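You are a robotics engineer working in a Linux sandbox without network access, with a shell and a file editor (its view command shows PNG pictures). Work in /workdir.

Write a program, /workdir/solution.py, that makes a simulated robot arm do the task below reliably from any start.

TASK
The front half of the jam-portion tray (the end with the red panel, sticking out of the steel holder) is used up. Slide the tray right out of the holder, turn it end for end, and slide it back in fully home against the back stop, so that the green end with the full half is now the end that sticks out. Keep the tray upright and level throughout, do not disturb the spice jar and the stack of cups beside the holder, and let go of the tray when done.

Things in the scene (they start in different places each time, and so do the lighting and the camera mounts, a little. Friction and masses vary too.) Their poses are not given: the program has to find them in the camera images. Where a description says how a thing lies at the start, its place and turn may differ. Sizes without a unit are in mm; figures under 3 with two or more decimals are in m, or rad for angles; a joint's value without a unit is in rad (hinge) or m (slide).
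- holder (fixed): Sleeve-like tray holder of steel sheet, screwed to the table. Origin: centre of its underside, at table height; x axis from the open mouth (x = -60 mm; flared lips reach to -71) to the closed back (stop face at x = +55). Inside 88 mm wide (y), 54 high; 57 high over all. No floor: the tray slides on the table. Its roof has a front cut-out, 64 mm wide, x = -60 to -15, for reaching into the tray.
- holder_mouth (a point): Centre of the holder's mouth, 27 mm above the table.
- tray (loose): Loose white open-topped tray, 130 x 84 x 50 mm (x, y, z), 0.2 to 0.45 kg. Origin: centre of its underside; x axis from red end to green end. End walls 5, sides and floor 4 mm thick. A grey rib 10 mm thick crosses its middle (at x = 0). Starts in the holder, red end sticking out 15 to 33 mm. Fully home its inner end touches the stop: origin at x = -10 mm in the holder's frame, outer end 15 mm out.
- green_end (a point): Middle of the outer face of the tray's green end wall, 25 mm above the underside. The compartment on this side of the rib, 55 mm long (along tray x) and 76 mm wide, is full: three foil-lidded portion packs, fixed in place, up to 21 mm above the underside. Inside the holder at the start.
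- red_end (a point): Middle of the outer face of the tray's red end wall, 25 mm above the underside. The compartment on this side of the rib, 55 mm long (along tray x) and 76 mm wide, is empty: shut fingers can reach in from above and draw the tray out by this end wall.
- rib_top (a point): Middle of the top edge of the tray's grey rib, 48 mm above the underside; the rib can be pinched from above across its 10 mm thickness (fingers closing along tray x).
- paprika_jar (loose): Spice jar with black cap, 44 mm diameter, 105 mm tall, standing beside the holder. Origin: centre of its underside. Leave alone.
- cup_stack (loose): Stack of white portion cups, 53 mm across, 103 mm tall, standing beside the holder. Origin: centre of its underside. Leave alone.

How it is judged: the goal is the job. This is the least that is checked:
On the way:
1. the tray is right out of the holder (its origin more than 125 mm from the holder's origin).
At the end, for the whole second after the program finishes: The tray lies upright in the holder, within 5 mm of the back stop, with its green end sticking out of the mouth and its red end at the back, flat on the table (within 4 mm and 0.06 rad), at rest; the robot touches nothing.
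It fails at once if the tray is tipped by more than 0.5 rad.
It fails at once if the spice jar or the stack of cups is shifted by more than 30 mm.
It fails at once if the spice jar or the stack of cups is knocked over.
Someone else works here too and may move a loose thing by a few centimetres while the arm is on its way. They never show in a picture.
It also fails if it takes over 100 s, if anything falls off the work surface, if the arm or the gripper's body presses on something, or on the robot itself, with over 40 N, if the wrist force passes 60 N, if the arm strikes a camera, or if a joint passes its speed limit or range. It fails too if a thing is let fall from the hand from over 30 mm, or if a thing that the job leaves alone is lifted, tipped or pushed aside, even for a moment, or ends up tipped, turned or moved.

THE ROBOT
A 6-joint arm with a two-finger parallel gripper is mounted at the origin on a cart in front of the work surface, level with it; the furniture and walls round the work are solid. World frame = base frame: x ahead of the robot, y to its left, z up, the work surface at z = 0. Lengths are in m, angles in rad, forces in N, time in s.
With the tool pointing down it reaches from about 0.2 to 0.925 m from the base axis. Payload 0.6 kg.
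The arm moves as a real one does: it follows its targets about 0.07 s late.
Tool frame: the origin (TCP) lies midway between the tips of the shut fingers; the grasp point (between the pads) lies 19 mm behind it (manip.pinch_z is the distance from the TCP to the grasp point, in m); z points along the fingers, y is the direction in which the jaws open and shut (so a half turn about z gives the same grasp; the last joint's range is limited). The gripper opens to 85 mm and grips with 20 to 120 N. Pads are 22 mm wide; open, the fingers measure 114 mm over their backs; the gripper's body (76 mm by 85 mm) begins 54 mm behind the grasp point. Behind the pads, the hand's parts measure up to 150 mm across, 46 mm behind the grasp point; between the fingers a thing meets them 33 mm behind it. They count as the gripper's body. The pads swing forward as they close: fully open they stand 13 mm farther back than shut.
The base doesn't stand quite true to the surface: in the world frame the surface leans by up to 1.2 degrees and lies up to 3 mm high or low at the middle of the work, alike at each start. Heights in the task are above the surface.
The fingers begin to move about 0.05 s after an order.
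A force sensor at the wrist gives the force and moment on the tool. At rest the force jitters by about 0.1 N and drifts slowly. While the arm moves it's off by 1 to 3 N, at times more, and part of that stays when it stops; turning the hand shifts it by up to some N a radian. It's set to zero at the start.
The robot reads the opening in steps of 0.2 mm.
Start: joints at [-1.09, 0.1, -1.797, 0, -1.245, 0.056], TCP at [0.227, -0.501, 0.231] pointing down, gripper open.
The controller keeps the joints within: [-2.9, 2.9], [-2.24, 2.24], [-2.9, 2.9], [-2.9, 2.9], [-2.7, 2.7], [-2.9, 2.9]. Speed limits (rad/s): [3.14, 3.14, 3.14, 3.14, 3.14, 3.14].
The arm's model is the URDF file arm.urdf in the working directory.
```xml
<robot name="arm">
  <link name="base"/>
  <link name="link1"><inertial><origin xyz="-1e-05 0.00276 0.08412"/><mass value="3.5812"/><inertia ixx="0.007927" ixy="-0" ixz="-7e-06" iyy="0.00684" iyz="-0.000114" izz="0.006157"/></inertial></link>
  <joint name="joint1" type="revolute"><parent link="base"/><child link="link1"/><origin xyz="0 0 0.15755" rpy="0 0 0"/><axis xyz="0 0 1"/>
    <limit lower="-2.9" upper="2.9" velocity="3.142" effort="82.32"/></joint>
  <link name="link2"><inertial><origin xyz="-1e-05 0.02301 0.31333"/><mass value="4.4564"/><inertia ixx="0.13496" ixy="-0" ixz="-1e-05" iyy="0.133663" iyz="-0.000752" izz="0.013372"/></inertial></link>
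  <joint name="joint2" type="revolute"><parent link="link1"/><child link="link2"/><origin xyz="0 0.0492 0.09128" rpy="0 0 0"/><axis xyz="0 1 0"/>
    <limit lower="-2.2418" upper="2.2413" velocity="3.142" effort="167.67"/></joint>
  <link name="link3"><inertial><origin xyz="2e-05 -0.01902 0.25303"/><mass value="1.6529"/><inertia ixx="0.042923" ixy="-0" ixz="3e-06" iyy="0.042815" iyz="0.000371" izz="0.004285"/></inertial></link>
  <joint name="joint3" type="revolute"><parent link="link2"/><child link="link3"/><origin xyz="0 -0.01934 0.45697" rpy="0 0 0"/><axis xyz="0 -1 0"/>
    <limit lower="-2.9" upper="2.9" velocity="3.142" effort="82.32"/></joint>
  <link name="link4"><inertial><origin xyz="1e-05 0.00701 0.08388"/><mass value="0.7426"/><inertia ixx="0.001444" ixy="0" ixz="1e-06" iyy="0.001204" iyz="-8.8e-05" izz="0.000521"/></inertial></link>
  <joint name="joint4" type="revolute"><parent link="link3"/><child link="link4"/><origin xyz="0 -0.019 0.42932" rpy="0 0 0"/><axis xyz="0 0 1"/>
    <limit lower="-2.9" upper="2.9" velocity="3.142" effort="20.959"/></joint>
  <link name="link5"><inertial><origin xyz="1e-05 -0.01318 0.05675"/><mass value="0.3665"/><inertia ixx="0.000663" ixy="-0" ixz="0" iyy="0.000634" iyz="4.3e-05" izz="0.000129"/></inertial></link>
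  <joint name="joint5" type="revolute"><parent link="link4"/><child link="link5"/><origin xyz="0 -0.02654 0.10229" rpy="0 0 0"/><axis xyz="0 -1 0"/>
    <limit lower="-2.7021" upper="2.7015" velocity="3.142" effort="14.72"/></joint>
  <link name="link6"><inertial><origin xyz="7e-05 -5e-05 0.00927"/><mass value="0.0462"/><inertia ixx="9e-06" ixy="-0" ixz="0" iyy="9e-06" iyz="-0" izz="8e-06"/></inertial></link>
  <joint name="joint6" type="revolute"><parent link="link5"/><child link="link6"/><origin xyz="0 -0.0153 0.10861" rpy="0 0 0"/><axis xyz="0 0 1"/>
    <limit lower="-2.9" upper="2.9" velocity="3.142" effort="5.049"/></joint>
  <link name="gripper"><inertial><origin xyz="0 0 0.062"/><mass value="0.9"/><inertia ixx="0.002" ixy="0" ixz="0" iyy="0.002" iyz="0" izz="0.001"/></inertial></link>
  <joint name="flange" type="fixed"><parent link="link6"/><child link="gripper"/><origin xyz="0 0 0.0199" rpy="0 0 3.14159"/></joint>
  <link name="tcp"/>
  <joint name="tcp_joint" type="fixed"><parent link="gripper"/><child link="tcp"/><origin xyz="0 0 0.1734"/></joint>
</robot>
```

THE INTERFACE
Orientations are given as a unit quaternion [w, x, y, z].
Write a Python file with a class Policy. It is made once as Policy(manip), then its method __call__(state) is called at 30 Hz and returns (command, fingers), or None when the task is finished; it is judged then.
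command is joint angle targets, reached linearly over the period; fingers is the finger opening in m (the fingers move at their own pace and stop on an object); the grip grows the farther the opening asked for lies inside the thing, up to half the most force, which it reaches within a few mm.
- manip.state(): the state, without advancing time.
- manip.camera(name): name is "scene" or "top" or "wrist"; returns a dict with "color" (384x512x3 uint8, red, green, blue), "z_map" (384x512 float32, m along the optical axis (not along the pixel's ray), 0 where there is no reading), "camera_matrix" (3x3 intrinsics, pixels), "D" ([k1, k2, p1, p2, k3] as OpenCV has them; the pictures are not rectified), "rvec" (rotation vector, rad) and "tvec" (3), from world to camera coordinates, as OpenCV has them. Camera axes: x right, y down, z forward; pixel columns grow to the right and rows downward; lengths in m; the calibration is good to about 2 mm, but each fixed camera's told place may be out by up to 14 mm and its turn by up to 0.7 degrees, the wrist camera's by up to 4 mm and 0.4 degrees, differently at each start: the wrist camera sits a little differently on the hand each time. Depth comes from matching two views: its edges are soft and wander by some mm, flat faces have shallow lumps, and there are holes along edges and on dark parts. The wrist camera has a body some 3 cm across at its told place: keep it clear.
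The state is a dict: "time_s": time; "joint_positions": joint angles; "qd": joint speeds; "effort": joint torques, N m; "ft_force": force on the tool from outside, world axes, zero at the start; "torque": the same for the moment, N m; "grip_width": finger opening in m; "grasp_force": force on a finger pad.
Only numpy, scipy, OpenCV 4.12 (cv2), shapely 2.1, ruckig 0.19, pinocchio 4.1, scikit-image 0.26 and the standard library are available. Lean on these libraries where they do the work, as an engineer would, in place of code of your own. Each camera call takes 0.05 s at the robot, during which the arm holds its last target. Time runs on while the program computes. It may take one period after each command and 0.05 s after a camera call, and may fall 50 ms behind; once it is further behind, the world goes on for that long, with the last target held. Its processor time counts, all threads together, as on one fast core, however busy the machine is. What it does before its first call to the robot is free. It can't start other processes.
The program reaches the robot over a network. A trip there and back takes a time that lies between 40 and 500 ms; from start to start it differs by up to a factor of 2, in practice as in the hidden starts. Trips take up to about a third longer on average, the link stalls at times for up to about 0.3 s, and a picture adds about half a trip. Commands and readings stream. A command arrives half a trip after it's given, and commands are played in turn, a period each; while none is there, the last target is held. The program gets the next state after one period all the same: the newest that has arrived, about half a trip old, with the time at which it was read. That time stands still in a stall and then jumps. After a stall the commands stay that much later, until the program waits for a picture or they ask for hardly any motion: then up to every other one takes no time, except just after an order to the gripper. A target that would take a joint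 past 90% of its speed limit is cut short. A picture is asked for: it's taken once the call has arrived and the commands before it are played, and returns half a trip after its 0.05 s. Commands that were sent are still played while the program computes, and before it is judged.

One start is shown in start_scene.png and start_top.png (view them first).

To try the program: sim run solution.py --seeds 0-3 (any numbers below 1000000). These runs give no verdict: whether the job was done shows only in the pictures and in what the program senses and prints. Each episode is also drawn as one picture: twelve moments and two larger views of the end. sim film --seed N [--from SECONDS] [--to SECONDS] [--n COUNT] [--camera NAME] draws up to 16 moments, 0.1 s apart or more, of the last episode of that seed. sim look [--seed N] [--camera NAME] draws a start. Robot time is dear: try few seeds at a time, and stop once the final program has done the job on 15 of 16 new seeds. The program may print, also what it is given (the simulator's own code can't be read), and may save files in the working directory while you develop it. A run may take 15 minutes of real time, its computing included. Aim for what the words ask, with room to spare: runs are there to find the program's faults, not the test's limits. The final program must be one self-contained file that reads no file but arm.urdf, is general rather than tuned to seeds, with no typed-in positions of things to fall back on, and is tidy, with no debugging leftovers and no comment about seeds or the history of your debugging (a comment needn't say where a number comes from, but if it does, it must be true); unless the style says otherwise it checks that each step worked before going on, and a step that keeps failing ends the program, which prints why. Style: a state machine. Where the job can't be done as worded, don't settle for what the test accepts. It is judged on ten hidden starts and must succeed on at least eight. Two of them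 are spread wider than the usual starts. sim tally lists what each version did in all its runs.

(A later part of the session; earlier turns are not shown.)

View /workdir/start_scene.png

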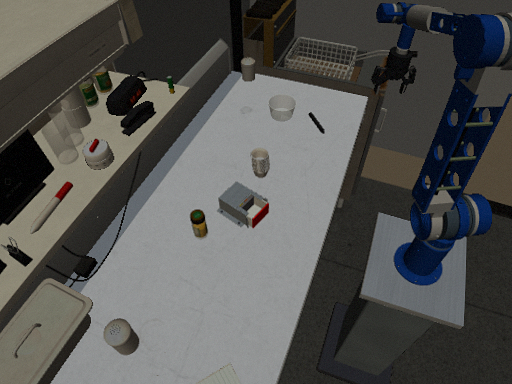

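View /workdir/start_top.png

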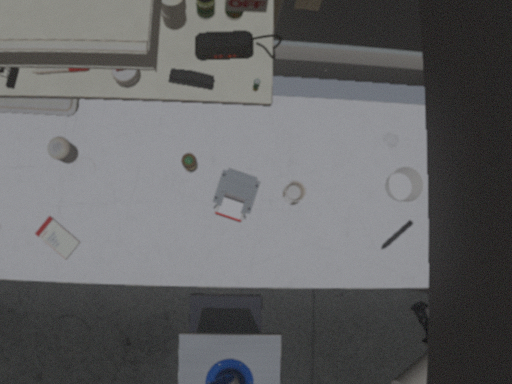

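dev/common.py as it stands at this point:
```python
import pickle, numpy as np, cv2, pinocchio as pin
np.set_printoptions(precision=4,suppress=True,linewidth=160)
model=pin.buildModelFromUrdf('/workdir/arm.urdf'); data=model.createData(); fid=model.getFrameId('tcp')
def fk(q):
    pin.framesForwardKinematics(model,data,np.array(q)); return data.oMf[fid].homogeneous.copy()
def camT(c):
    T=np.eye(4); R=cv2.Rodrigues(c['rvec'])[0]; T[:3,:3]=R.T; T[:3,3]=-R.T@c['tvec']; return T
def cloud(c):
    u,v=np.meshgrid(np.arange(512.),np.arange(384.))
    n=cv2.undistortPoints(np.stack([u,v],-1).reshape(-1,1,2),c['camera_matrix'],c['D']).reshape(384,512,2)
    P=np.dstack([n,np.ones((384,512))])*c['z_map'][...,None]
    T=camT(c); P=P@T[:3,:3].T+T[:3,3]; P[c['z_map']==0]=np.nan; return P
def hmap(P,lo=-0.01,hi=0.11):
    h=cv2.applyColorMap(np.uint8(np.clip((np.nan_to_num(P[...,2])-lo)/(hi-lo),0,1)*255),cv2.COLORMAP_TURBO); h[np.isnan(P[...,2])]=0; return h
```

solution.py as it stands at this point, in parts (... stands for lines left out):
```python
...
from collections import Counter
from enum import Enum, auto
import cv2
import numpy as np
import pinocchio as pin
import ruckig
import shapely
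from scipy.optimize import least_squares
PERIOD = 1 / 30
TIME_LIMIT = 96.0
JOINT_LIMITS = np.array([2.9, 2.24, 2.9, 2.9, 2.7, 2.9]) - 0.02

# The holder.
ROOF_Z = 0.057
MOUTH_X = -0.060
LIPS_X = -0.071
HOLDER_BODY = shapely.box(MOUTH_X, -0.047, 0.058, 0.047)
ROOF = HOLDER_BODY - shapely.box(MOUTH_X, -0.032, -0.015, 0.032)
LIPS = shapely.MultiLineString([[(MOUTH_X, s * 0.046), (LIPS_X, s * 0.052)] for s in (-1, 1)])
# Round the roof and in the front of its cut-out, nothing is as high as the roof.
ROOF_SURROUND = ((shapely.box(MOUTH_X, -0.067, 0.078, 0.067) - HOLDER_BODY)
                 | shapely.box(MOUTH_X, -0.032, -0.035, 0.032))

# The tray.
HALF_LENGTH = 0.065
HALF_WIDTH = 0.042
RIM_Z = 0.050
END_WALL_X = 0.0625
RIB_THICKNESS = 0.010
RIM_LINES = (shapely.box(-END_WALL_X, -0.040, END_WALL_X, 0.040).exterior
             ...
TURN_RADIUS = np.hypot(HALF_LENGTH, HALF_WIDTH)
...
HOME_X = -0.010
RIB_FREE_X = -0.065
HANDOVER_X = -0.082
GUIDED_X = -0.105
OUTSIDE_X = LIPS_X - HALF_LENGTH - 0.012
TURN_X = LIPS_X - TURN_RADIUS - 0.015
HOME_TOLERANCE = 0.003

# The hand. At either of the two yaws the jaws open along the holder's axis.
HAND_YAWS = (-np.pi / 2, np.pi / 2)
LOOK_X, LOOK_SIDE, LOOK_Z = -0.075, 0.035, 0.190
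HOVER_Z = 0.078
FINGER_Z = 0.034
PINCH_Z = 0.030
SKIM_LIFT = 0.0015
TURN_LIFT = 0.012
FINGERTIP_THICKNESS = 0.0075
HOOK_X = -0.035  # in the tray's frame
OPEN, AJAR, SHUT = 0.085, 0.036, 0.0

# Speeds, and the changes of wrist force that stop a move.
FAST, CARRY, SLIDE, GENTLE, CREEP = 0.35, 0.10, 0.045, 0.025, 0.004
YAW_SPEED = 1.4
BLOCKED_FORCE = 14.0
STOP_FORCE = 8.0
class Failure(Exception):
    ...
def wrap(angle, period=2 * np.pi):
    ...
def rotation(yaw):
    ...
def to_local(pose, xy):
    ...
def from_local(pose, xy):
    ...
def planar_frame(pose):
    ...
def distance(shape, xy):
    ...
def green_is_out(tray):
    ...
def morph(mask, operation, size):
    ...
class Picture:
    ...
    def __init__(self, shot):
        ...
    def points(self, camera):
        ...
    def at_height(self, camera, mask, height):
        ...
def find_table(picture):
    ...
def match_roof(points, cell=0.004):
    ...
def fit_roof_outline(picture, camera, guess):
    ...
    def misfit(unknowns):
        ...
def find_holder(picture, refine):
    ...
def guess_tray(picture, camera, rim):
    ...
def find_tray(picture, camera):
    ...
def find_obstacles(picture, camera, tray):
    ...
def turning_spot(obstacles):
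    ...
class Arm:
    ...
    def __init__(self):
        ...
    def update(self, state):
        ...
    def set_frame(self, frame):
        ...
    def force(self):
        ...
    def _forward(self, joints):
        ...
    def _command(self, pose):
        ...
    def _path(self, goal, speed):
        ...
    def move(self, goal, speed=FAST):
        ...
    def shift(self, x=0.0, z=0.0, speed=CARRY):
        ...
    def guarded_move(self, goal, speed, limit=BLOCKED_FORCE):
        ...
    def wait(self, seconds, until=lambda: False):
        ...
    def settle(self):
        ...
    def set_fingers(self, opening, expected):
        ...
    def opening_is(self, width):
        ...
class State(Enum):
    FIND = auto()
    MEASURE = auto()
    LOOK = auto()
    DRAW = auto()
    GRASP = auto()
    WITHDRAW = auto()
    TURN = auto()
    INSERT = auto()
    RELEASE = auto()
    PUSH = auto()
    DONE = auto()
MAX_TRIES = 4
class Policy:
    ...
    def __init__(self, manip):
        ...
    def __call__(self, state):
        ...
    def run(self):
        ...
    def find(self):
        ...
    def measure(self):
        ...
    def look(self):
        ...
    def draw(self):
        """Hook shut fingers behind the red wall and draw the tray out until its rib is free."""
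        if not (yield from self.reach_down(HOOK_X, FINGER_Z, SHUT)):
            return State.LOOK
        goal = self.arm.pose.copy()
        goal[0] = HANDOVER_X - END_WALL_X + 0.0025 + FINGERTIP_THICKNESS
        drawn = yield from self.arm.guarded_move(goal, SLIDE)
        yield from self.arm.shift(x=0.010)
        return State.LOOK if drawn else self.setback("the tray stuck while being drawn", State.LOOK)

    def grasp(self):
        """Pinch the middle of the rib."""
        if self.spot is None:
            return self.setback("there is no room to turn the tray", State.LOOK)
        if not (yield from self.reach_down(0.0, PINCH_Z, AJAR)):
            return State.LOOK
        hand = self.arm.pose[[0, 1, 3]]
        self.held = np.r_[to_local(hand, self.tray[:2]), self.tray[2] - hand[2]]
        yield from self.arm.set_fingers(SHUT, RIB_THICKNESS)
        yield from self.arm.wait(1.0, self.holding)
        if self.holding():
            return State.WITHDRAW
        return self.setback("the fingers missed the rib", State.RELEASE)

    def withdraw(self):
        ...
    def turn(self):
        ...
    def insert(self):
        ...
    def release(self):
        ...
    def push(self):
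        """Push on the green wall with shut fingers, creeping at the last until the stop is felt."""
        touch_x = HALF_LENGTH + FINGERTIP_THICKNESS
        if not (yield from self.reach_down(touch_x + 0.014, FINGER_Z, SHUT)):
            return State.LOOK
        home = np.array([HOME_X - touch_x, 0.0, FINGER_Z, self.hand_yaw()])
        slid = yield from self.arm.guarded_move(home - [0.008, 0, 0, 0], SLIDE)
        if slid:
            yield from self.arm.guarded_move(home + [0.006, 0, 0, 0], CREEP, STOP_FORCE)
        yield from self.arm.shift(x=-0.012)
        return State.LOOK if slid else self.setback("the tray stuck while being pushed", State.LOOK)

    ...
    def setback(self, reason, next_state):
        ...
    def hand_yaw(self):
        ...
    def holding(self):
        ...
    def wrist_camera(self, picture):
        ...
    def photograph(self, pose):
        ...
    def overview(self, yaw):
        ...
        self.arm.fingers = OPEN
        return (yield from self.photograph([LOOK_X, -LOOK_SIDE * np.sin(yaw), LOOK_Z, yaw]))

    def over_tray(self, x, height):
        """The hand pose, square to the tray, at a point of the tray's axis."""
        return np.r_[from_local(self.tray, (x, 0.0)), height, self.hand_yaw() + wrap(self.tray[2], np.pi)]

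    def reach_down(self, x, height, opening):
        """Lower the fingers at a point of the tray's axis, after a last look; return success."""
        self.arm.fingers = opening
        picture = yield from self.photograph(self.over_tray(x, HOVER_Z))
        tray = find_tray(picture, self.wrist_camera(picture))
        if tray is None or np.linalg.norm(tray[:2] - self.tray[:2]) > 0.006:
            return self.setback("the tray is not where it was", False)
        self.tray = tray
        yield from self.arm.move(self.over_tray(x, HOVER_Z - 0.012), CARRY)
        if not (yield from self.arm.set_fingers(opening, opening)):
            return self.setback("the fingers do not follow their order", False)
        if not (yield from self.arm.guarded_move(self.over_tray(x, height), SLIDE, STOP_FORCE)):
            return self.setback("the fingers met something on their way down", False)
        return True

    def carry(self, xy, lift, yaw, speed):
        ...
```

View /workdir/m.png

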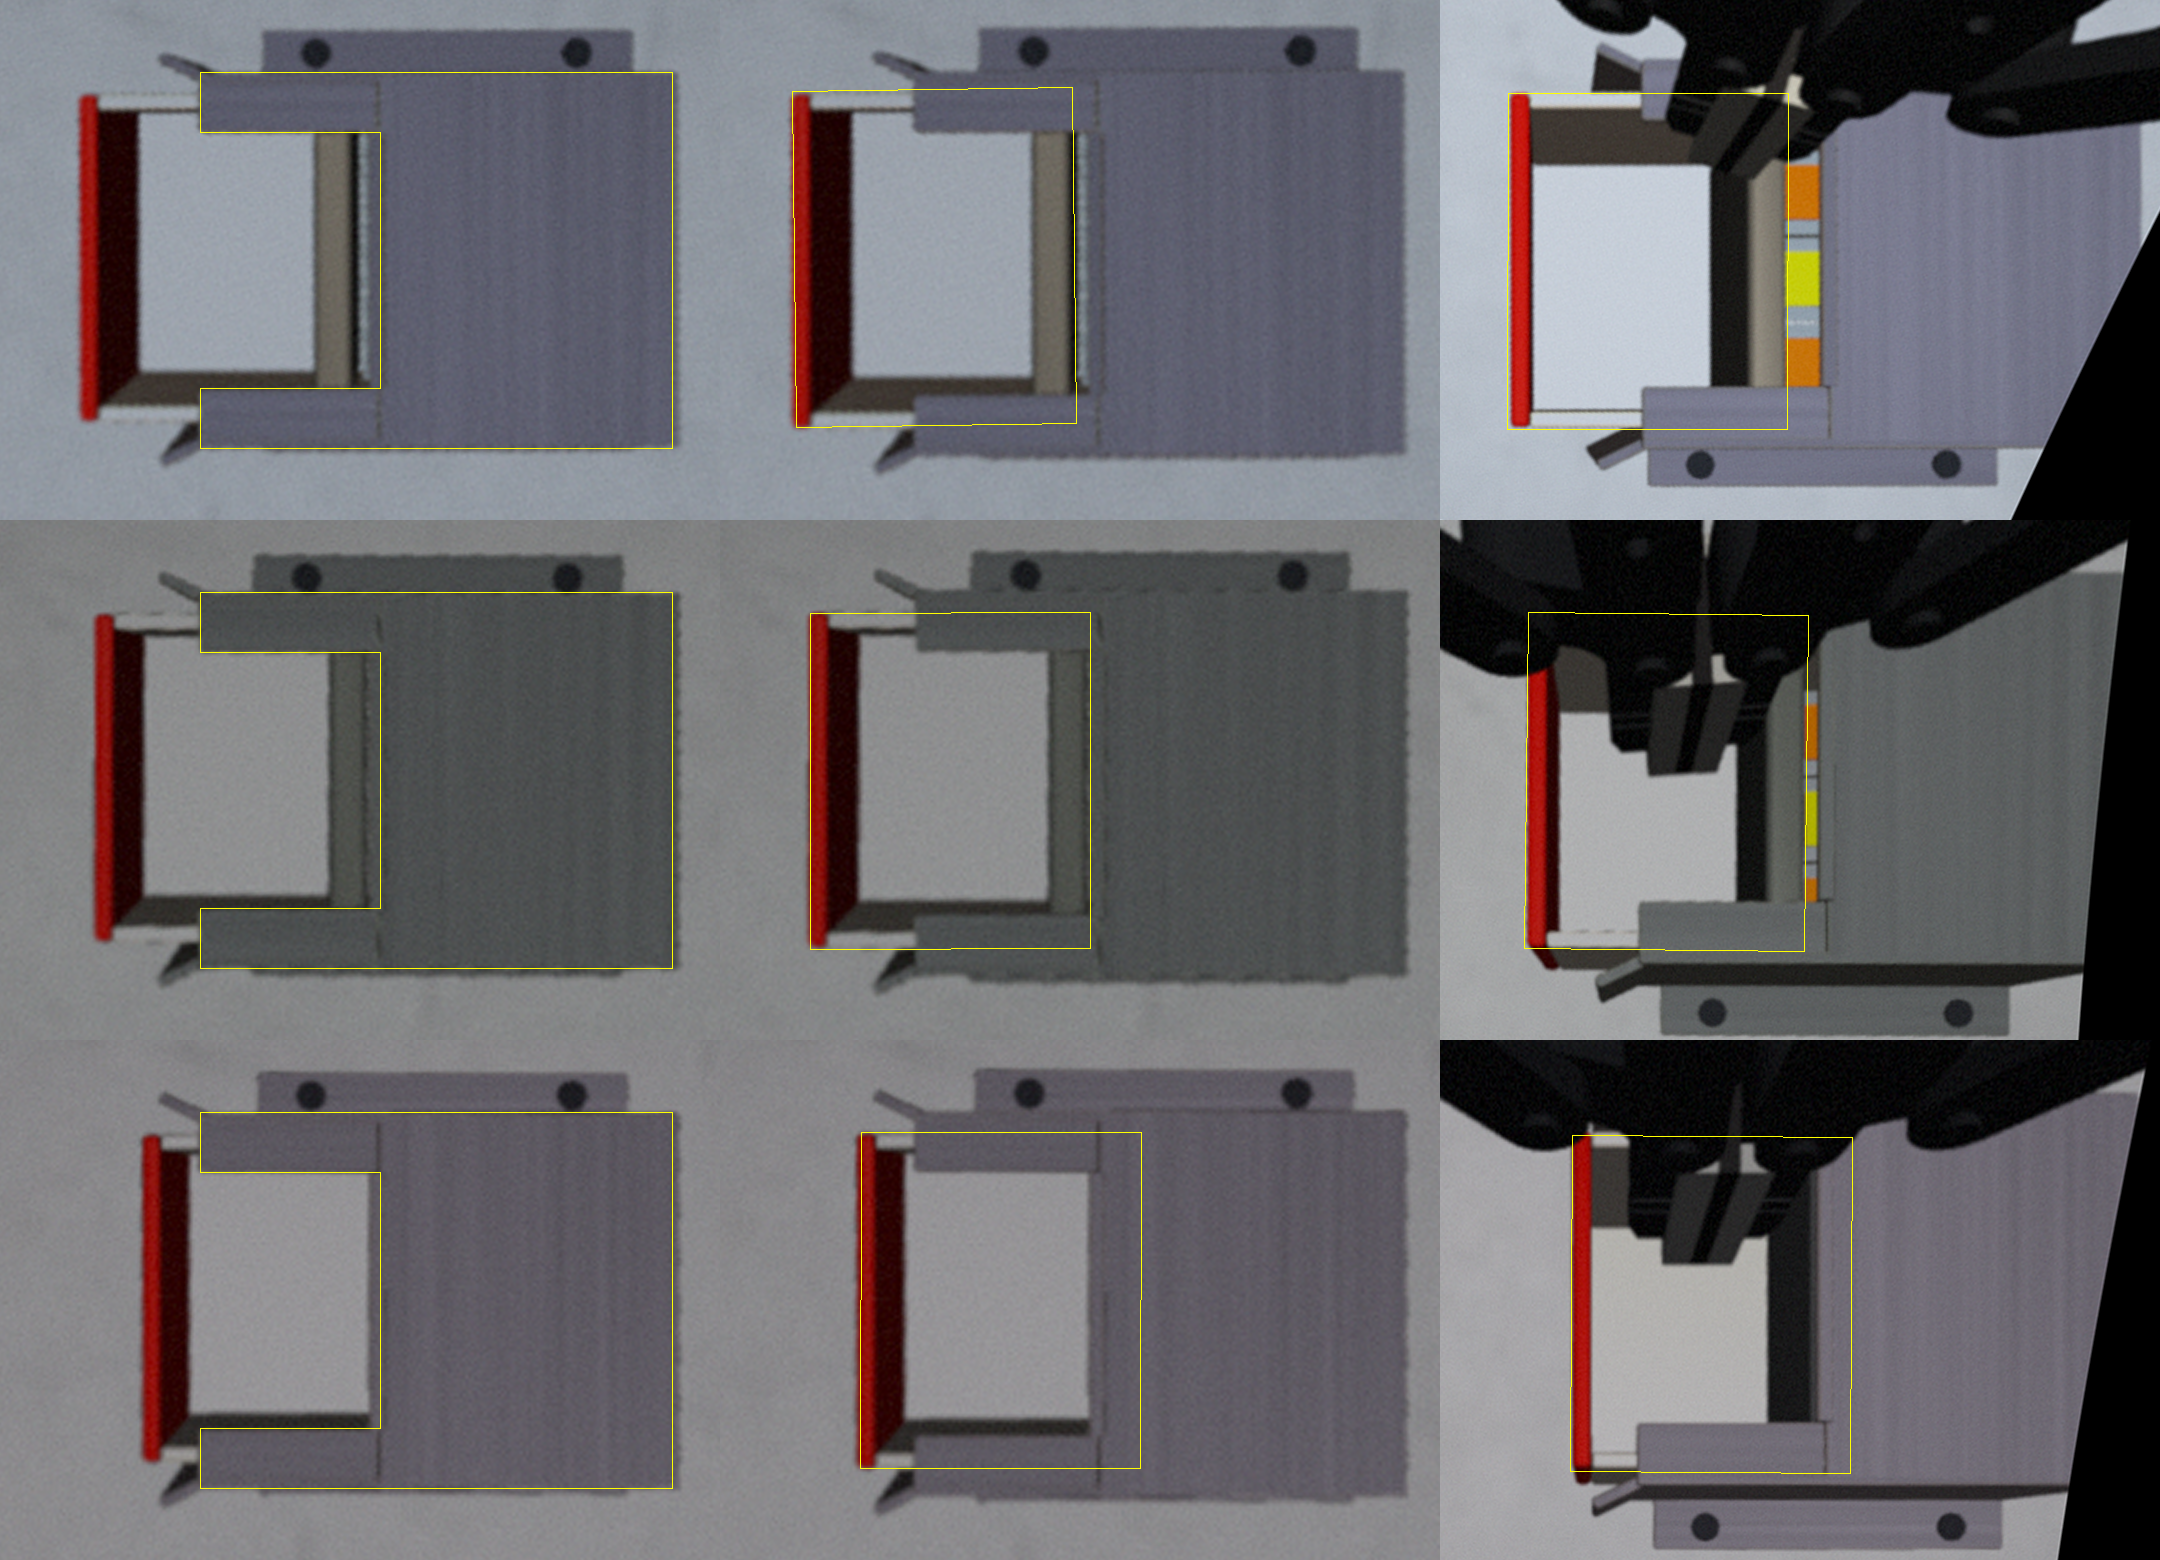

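```bash
cd /workdir; python3 - <<'E'
s=open('solution.py').read()
s=s.replace("-0.047, 0.058, 0.047","-0.047, 0.060, 0.047").replace("-0.067, 0.078, 0.067","-0.067, 0.080, 0.067")
s=s.replace("FINGER_Z = 0.034\nPINCH_Z = 0.030\n","WORK_Z = 0.030\n").replace("FINGERTIP_THICKNESS = 0.0075","FINGER_THICKNESS = 0.0145").replace("FINGERTIP_THICKNESS","FINGER_THICKNESS")
s=s.replace(", FINGER_Z, SHUT",", SHUT").replace(", PINCH_Z, AJAR",", AJAR").replace("FINGER_Z","WORK_Z").replace("PINCH_Z","WORK_Z")
s=s.replace("def reach_down(self, x, height, opening)","def reach_down(self, x, opening)").replace("self.over_tray(x, height), SLIDE","self.over_tray(x, WORK_Z), SLIDE")
s=s.replace("home - [0.008, 0, 0, 0]","home - [0.004, 0, 0, 0]").replace("home + [0.006, 0, 0, 0]","home + [0.010, 0, 0, 0]").replace("touch_x + 0.014","touch_x + 0.010")
open('solution.py','w').write(s)
E
cat > dev/tail.py <<'E'

import pickle
_P=Policy
_ft=find_tray
def find_tray(p,c):
    t=_ft(p,c); print('   tray',None if t is None else (t*[1000,1000,57.3]).round(1)); return t
class _M:
    def __init__(s,m): s.m=m; s.shots=[]
    def camera(s,n):
        c=s.m.camera(n); s.shots.append((n,c,s.m.state())); return c
class Policy(_P):
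    def __init__(s,m):
        super().__init__(_M(m)); s.log=[]; s.cur=''
        for st in State:
            n=st.name.lower()
            if hasattr(s,n): setattr(s,n,s._wrap(n,getattr(s,n)))
    def _wrap(s,n,f):
        def g():
            s.cur=n; i=len(s.log); r=yield from f()
            F=np.array([l[3] for l in s.log[i:]]+[s.arm.force])
            print('%5.1f %s'%(s.arm.state['time_s'],n),'F',F.min(0).round(1),F.max(0).round(1),'w %.1f g %.0f'%(s.arm.state['grip_width']*1e3,s.arm.state['grasp_force']), (s.arm.frame.translation.round(4),np.degrees(pin.rpy.matrixToRpy(s.arm.frame.rotation)).round(2)) if n=='measure' else s.spot if n=='turn' else '')
            return r
        return g
    def __call__(s,st):
        r=super().__call__(st)
        s.log.append((s.cur,st,s.arm.pose,s.arm.force))
        if r is None:
            f='data/r_%d.pkl'%(abs(s.manip.shots[0][1]['tvec'][0])*1e6); print(f)
            pickle.dump(dict(log=s.log,shots=s.manip.shots,H=s.arm.frame.homogeneous,C=s.mount_error.homogeneous),open(f,'wb'))
        return r
E
grep -n "WORK_Z\|THICK" solution.py; cat solution.py dev/tail.py > dev/logged.py; sim run dev/logged.py --seeds 0
```

```text
46:RIB_THICKNESS = 0.010
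64:WORK_Z = 0.030
67:FINGER_THICKNESS = 0.0145
486:        goal[0] = HANDOVER_X - END_WALL_X + 0.0025 + FINGER_THICKNESS
499:        yield from self.arm.set_fingers(SHUT, RIB_THICKNESS)
531:        goal[2] = WORK_Z
539:        touch_x = HALF_LENGTH + FINGER_THICKNESS
542:        home = np.array([HOME_X - touch_x, 0.0, WORK_Z, self.hand_yaw()])
561:        return self.arm.opening_is(RIB_THICKNESS) and self.arm.state["grasp_force"] > 10.0
592:        if not (yield from self.arm.guarded_move(self.over_tray(x, WORK_Z), SLIDE, STOP_FORCE)):
598:        goal = np.r_[xy - rotation(yaw) @ self.held[:2], WORK_Z + lift, yaw]
seed 0: ran (49.62 s, 0.56 s of it while the program computed)
  peaks (forces smoothed over 0.04 s; joint_speed as a share of its limit): {'wrist_N': 14.29, 'joint_speed': 0.43}
  printed:
      0.0 find F [0. 0. 0.] [0. 0. 0.] w 85.3 g 0 
      6.8 measure F [-2.7 -3.9 -2.2] [2.6 2.4 1.7] w 85.1 g 0 (array([ 0.6134, -0.1097, -0.0019]), array([ -0.31,   0.73, -25.21]))
       tray [-13.5   0.1  -0.8]
      8.3 look F [-1.4 -3.3 -0.9] [-0.1 -1.5  0.4] w 85.1 g 0 
       tray [-12.9   0.9   0.5]
     15.0 draw F [-1.4 -3.6 -1.5] [ 1.9 -1.7  2.5] w 0.0 g 0 
       tray [-81.7   2.    0.2]
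     17.0 look F [-2.3 -4.1 -1.2] [ 1.  -1.1  1.7] w 85.1 g 0 
       tray [-82.1   2.5   0.7]
     21.6 grasp F [-2.2 -5.1 -1.8] [ 0.7 -1.4  2.5] w 8.4 g 62 
     24.4 withdraw F [-1.9 -4.5 -4.5] [ 0.3 -1.3  2.5] w 8.4 g 61 
     28.7 turn F [-3.2 -3.6 -5.1] [ 1.9  1.4 -2.2] w 8.4 g 61 [-0.16338863  0.        ]
     33.0 insert F [ 0.2 -1.2 -4.4] [ 1.6  0.6 -2.7] w 8.4 g 61 
     34.1 release F [ 0.3 -0.6 -3.9] [1.3 0.1 0.7] w 35.7 g 0 
       tray [-81.8  -0.7 179.7]
     36.1 look F [-0.3 -1.8 -2. ] [3.3 1.5 1.3] w 85.1 g 0 
       tray [ -82.9   -1.2 -179.9]
     45.6 push F [-10.8  -2.   -2.1] [3.1 1.6 8.8] w -0.0 g 2 
       tray [ -8.6  -0.3 179.5]
     47.7 look F [-3.8 -1.3 -1.9] [2.8 1.7 3.2] w 85.1 g 0 
    Done: green end out, tray seen -1.4 mm from the back stop.
    data/r_30170.pkl
seed 0 drawn, picture: /workdir/pics/film_6_0.png
1 run
```

View /workdir/pics/film_6_0.png

```bash
cd /workdir; cat > dev/b.py <<'E'
from common import *
import sys
d=pickle.load(open(sys.argv[1],'rb')); Hi=np.linalg.inv(d['H'])
for n,st,p,F in d['log'][::int(sys.argv[3])]:
    if n in sys.argv[2].split(',') and p[2]<0.045: print(n,'%.2f'%st['time_s'],(p[:3]*1000).round(1),((Hi@fk(st['joint_positions']))[:3,3]*1000).round(1),F.round(1))
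ims=[c['color'][...,::-1] for n,c,_ in d['shots'] if n=='wrist']
while len(ims)%3: ims.append(ims[0]*0)
cv2.imwrite('m.png',np.vstack([np.hstack(ims[i:i+3]) for i in range(0,len(ims),3)]))
E
python3 dev/b.py data/r_30170.pkl push,draw 3
```

View /workdir/m.png

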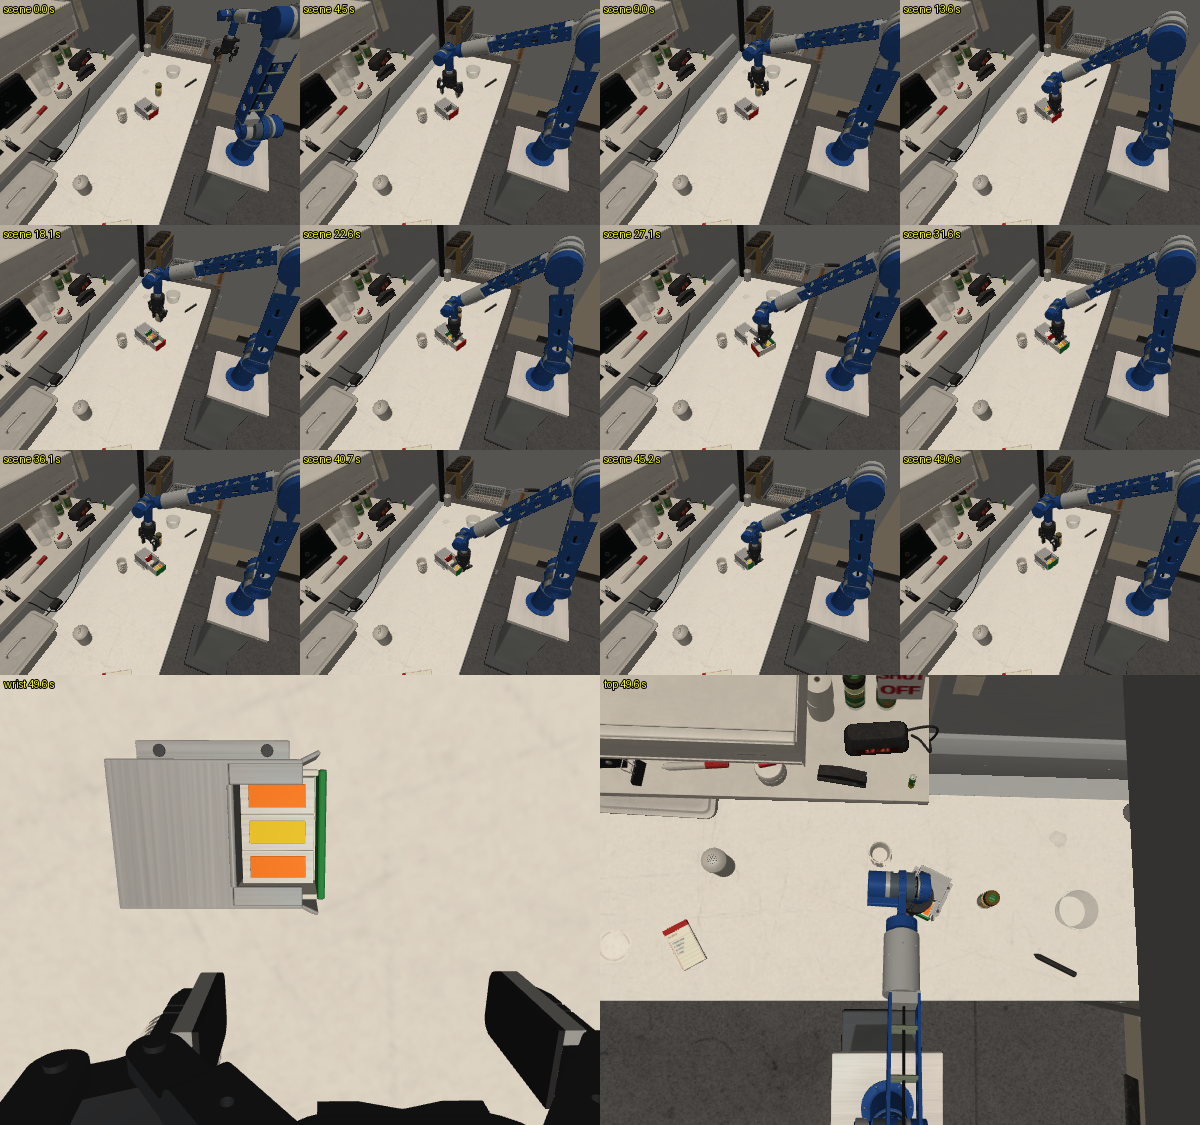

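```text
draw 11.56 [-47.9   0.6  40.6] [-47.7   0.8  57.6] [-1.  -2.8  0.2]
draw 11.66 [-47.9   0.6  36.1] [-48.    0.6  52.8] [-0.2 -3.   0.6]
draw 11.77 [-47.9   0.6  31.8] [-47.9   0.6  47.9] [-0.6 -3.1  0.1]
draw 11.86 [-47.9   0.6  30. ] [-47.9   0.6  43.9] [-0.9 -3.3  0.2]
draw 11.97 [-47.9   0.6  30. ] [-47.9   0.6  39.1] [-0.3 -2.6 -0.5]
draw 12.07 [-47.9   0.6  30. ] [-47.9   0.6  34.7] [-0.3 -2.5 -0.3]
draw 12.17 [-47.9   0.6  30. ] [-48.    0.6  30.7] [-0.6 -2.7 -0.9]
draw 12.27 [-48.1   0.6  30. ] [-48.2   0.5  29.5] [-0.9 -2.5 -0.2]
draw 12.33 [-51.1   0.6  30. ] [-48.2   0.5  29.5] [-0.8 -2.2  0.2]
draw 12.46 [-55.6   0.6  30. ] [-48.2   0.5  29.5] [-1.  -2.4  0.1]
draw 12.56 [-60.    0.6  30. ] [-48.2   0.5  29.5] [-0.8 -2.3  0.1]
draw 12.66 [-64.5   0.6  30. ] [-48.8   0.4  29.7] [ 0.  -2.6  0.2]
draw 12.77 [-69.    0.6  30. ] [-53.2  -0.   29.8] [-0.9 -2.5  0.1]
draw 12.85 [-73.5   0.6  30. ] [-57.3  -0.   29.8] [-1.  -2.8  0.1]
draw 12.97 [-78.    0.6  30. ] [-62.2   0.3  30.1] [ 1.2 -2.6 -0.2]
draw 13.07 [-82.5   0.6  30. ] [-66.9   0.4  30.1] [ 0.7 -1.9 -0.5]
draw 13.15 [-86.9   0.6  30. ] [-70.6   0.5  30.1] [ 1.1 -2.6 -0.8]
draw 13.22 [-91.4   0.6  30. ] [-73.7   0.5  30.1] [ 0.4 -2.9 -0.7]
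draw 13.36 [-95.9   0.6  30. ] [-79.2   0.6  30.1] [ 0.9 -2.5 -0.6]
draw 13.46 [-100.4    0.6   30. ] [-83.8   0.6  30.1] [-0.1 -2.2  0.3]
draw 13.54 [-104.9    0.6   30. ] [-87.5   0.6  30.1] [-0.1 -1.7 -0.8]
draw 13.67 [-109.4    0.6   30. ] [-93.1   0.6  30.1] [ 0.5 -2.4 -0.5]
draw 13.75 [-113.8    0.6   30. ] [-96.9   0.6  30.1] [ 0.4 -2.2 -0.3]
draw 13.85 [-118.3    0.6   30. ] [-101.4    0.5   30. ] [-0.1 -2.6  0. ]
draw 13.97 [-122.8    0.6   30. ] [-106.6    0.6   30. ] [-0.5 -2.8  0.5]
draw 14.07 [-126.7    0.6   30. ] [-111.1    0.6   30. ] [ 0.2 -1.9  0.2]
draw 14.17 [-127.5    0.6   30. ] [-115.6    0.6   30. ] [ 0.2 -2.1  0.3]
draw 14.25 [-127.5    0.6   30. ] [-119.3    0.6   30. ] [ 0.7 -2.5 -0.5]
draw 14.34 [-127.5    0.6   30. ] [-123.4    0.6   30. ] [ 0.4 -2.5 -0.3]
draw 14.47 [-127.5    0.6   30. ] [-127.6    0.6   30. ] [ 0.2 -2.6 -0.2]
draw 14.57 [-127.3    0.6   30. ] [-127.9    0.6   30. ] [ 0.1 -2.9 -0.2]
draw 14.66 [-124.7    0.6   30. ] [-127.9    0.6   30. ] [-0.  -2.9 -0.5]
draw 14.74 [-120.3    0.6   30. ] [-127.9    0.6   30. ] [ 0.  -2.9 -0.5]
draw 14.87 [-117.7    0.6   30. ] [-127.9    0.6   30. ] [-0.3 -2.9 -0.4]
push 39.30 [-172.4   -1.3   42.1] [-172.2   -1.1   58.5] [ 1.  -0.3  0. ]
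push 39.41 [-172.4   -1.3   37.6] [-172.5   -1.3   53.2] [ 1.2 -0.5  0.4]
push 39.50 [-172.4   -1.3   33.2] [-172.5   -1.4   49.2] [ 0.4 -0.2 -0.1]
push 39.60 [-172.4   -1.3   30.2] [-172.4   -1.3   45.1] [0.9 0.2 0.5]
push 39.68 [-172.4   -1.3   30. ] [-172.4   -1.3   41.4] [1.1 0.5 0.7]
push 39.79 [-172.4   -1.3   30. ] [-172.4   -1.3   36.5] [ 0.4 -0.7 -0.1]
push 39.89 [-172.4   -1.3   30. ] [-172.5   -1.4   32.2] [ 1.5 -0.4  0.4]
push 40.01 [-172.4   -1.3   30. ] [-172.8   -1.5   29.6] [ 1.1 -0.  -0.4]
push 40.09 [-170.6   -1.3   30. ] [-172.8   -1.5   29.6] [ 1.  -0.  -0.3]
push 40.17 [-166.3   -1.2   30. ] [-172.7   -1.5   29.6] [1.2 0.1 0. ]
push 40.27 [-161.9   -1.2   30. ] [-172.7   -1.5   29.6] [ 1.  -0.1 -0.1]
push 40.39 [-157.4   -1.1   30. ] [-172.6   -1.5   29.6] [ 0.4 -0.2 -0.2]
push 40.50 [-153.   -1.   30.] [-169.5   -1.3   30.1] [ 1.6 -0.2  0.2]
push 40.61 [-148.5   -0.9   30. ] [-164.1   -1.1   30.4] [ 0.9  0.2 -0.4]
push 40.69 [-144.1   -0.9   30. ] [-160.4   -1.1   30.2] [-1.5 -0.2  2. ]
push 40.77 [-139.6   -0.8   30. ] [-157.5   -1.2   30. ] [-0.6 -0.   1.4]
push 40.89 [-135.2   -0.7   30. ] [-152.2   -1.    30. ] [-0.9 -0.2  1.6]
push 40.99 [-130.7   -0.6   30. ] [-147.6   -0.9   30. ] [-0.4 -0.7  1.7]
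push 41.11 [-126.3   -0.6   30. ] [-142.4   -0.8   30. ] [-0.7 -0.4  1.6]
push 41.19 [-121.9   -0.5   30. ] [-138.8   -0.8   30. ] [-0.6 -0.3  1.8]
push 41.31 [-117.4   -0.4   30. ] [-133.9   -0.7   30. ] [0.1 0.3 1.5]
push 41.41 [-113.    -0.3   30. ] [-129.3   -0.6   30. ] [-0.3  0.1  1. ]
push 41.49 [-108.5   -0.3   30. ] [-125.6   -0.5   30. ] [-0.8  0.4  1. ]
push 41.60 [-104.1   -0.2   30. ] [-120.8   -0.5   30. ] [-0.3 -0.2  1.5]
push 41.71 [-99.6  -0.1  30. ] [-116.    -0.4   30. ] [-0.2 -0.1  1.1]
push 41.80 [-95.3  -0.   30. ] [-111.9   -0.3   30. ] [-0.9 -0.5  2. ]
push 41.91 [-93.5  -0.   30. ] [-107.1   -0.2   30. ] [-0.5 -0.7  2.1]
push 42.00 [-93.5   0.   30. ] [-103.    -0.2   30. ] [ 0.  -0.1  1.3]
push 42.10 [-93.5   0.   30. ] [-98.6  -0.1  30. ] [-0.8 -0.2  1.8]
push 42.21 [-93.5   0.   30. ] [-94.2   0.   30. ] [0.4 0.9 1.6]
push 42.29 [-93.5   0.   30. ] [-93.1  -0.   29.9] [-0.  -0.1  1.4]
push 42.41 [-93.1   0.   30. ] [-93.1  -0.   29.9] [ 0.1 -0.1  0.6]
push 42.49 [-92.7   0.   30. ] [-93.1  -0.   29.9] [ 0.1 -0.1  0.7]
push 42.60 [-92.3   0.   30. ] [-93.1  -0.   29.9] [ 0.2 -0.2  0.6]
push 42.68 [-91.9   0.   30. ] [-93.2  -0.   29.9] [ 0.6 -0.1  0.4]
push 42.81 [-91.5   0.   30. ] [-93.2  -0.   29.9] [ 0.9 -0.1  0. ]
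push 42.91 [-91.1   0.   30. ] [-93.1  -0.1  29.9] [-0.   0.2 -0.3]
push 42.99 [-90.7   0.   30. ] [-92.9  -0.1  29.9] [-0.2  0.1  0.2]
push 43.09 [-90.3   0.   30. ] [-92.2  -0.1  29.9] [-0.1 -0.3  0.3]
push 43.20 [-89.9   0.   30. ] [-91.6  -0.   29.9] [-0.1  0.1 -0.2]
push 43.29 [-89.5   0.   30. ] [-91.2  -0.   29.9] [ 0.  -0.3  0. ]
push 43.40 [-89.1   0.   30. ] [-90.7  -0.   29.9] [ 0.   0.1 -0.4]
push 43.51 [-88.7   0.   30. ] [-90.2  -0.   29.9] [-0.2  0.1 -0.4]
push 43.60 [-88.3   0.   30. ] [-89.8  -0.   29.9] [-0.1 -0.  -0.6]
push 43.70 [-87.9   0.   30. ] [-89.4  -0.   29.9] [-0.1 -0.  -0.4]
push 43.79 [-87.5   0.   30. ] [-89.1  -0.   30. ] [-0.2 -0.1 -0.4]
push 43.88 [-87.1   0.   30. ] [-88.7  -0.   30. ] [ 0.2 -0.2 -0.7]
push 44.00 [-86.8   0.   30. ] [-88.2  -0.   30. ] [ 0.2 -0.4 -0.7]
push 44.10 [-86.4   0.   30. ] [-87.8  -0.   30. ] [ 0.3 -0.3 -0.7]
push 44.20 [-86.   0.  30.] [-87.7  -0.   30. ] [ 0.2 -0.1 -0.9]
push 44.30 [-85.6   0.   30. ] [-87.6  -0.   29.9] [-1.4  0.1 -0. ]
push 44.41 [-85.2   0.   30. ] [-87.6  -0.   29.9] [-3.4  0.2  1.5]
push 44.51 [-84.8   0.   30. ] [-87.6  -0.   29.9] [-5.   0.7  3. ]
push 44.58 [-84.4   0.   30. ] [-87.5   0.1  29.9] [-5.8  0.6  3.8]
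push 44.70 [-87.5   0.1  29.9] [-87.5   0.1  29.9] [-7.2  0.8  5. ]
push 44.79 [-87.5   0.1  29.9] [-87.4   0.2  29.9] [-8.1  0.8  5.9]
push 44.91 [-87.5   0.1  29.9] [-87.4   0.2  29.9] [-9.3  1.   7.2]
push 45.01 [-87.5   0.1  29.9] [-87.4   0.2  29.9] [-10.3   0.8   8.3]
push 45.07 [-87.5   0.1  29.9] [-87.4   0.2  29.9] [-9.7  0.9  8.3]
push 45.21 [-87.5   0.1  29.9] [-87.4   0.3  29.9] [-2.8  0.4  2.3]
push 45.29 [-89.3   0.1  29.9] [-87.4   0.3  29.9] [-3.4  1.   2.2]
push 45.38 [-94.4   0.1  29.9] [-87.4   0.3  29.9] [-3.7  1.2  2.9]
push 45.50 [-98.7   0.1  29.9] [-87.4   0.3  29.9] [-3.9  1.5  3.3]
push 45.56 [-99.5   0.1  29.9] [-87.4   0.3  29.9] [-3.8  1.5  3.2]
```

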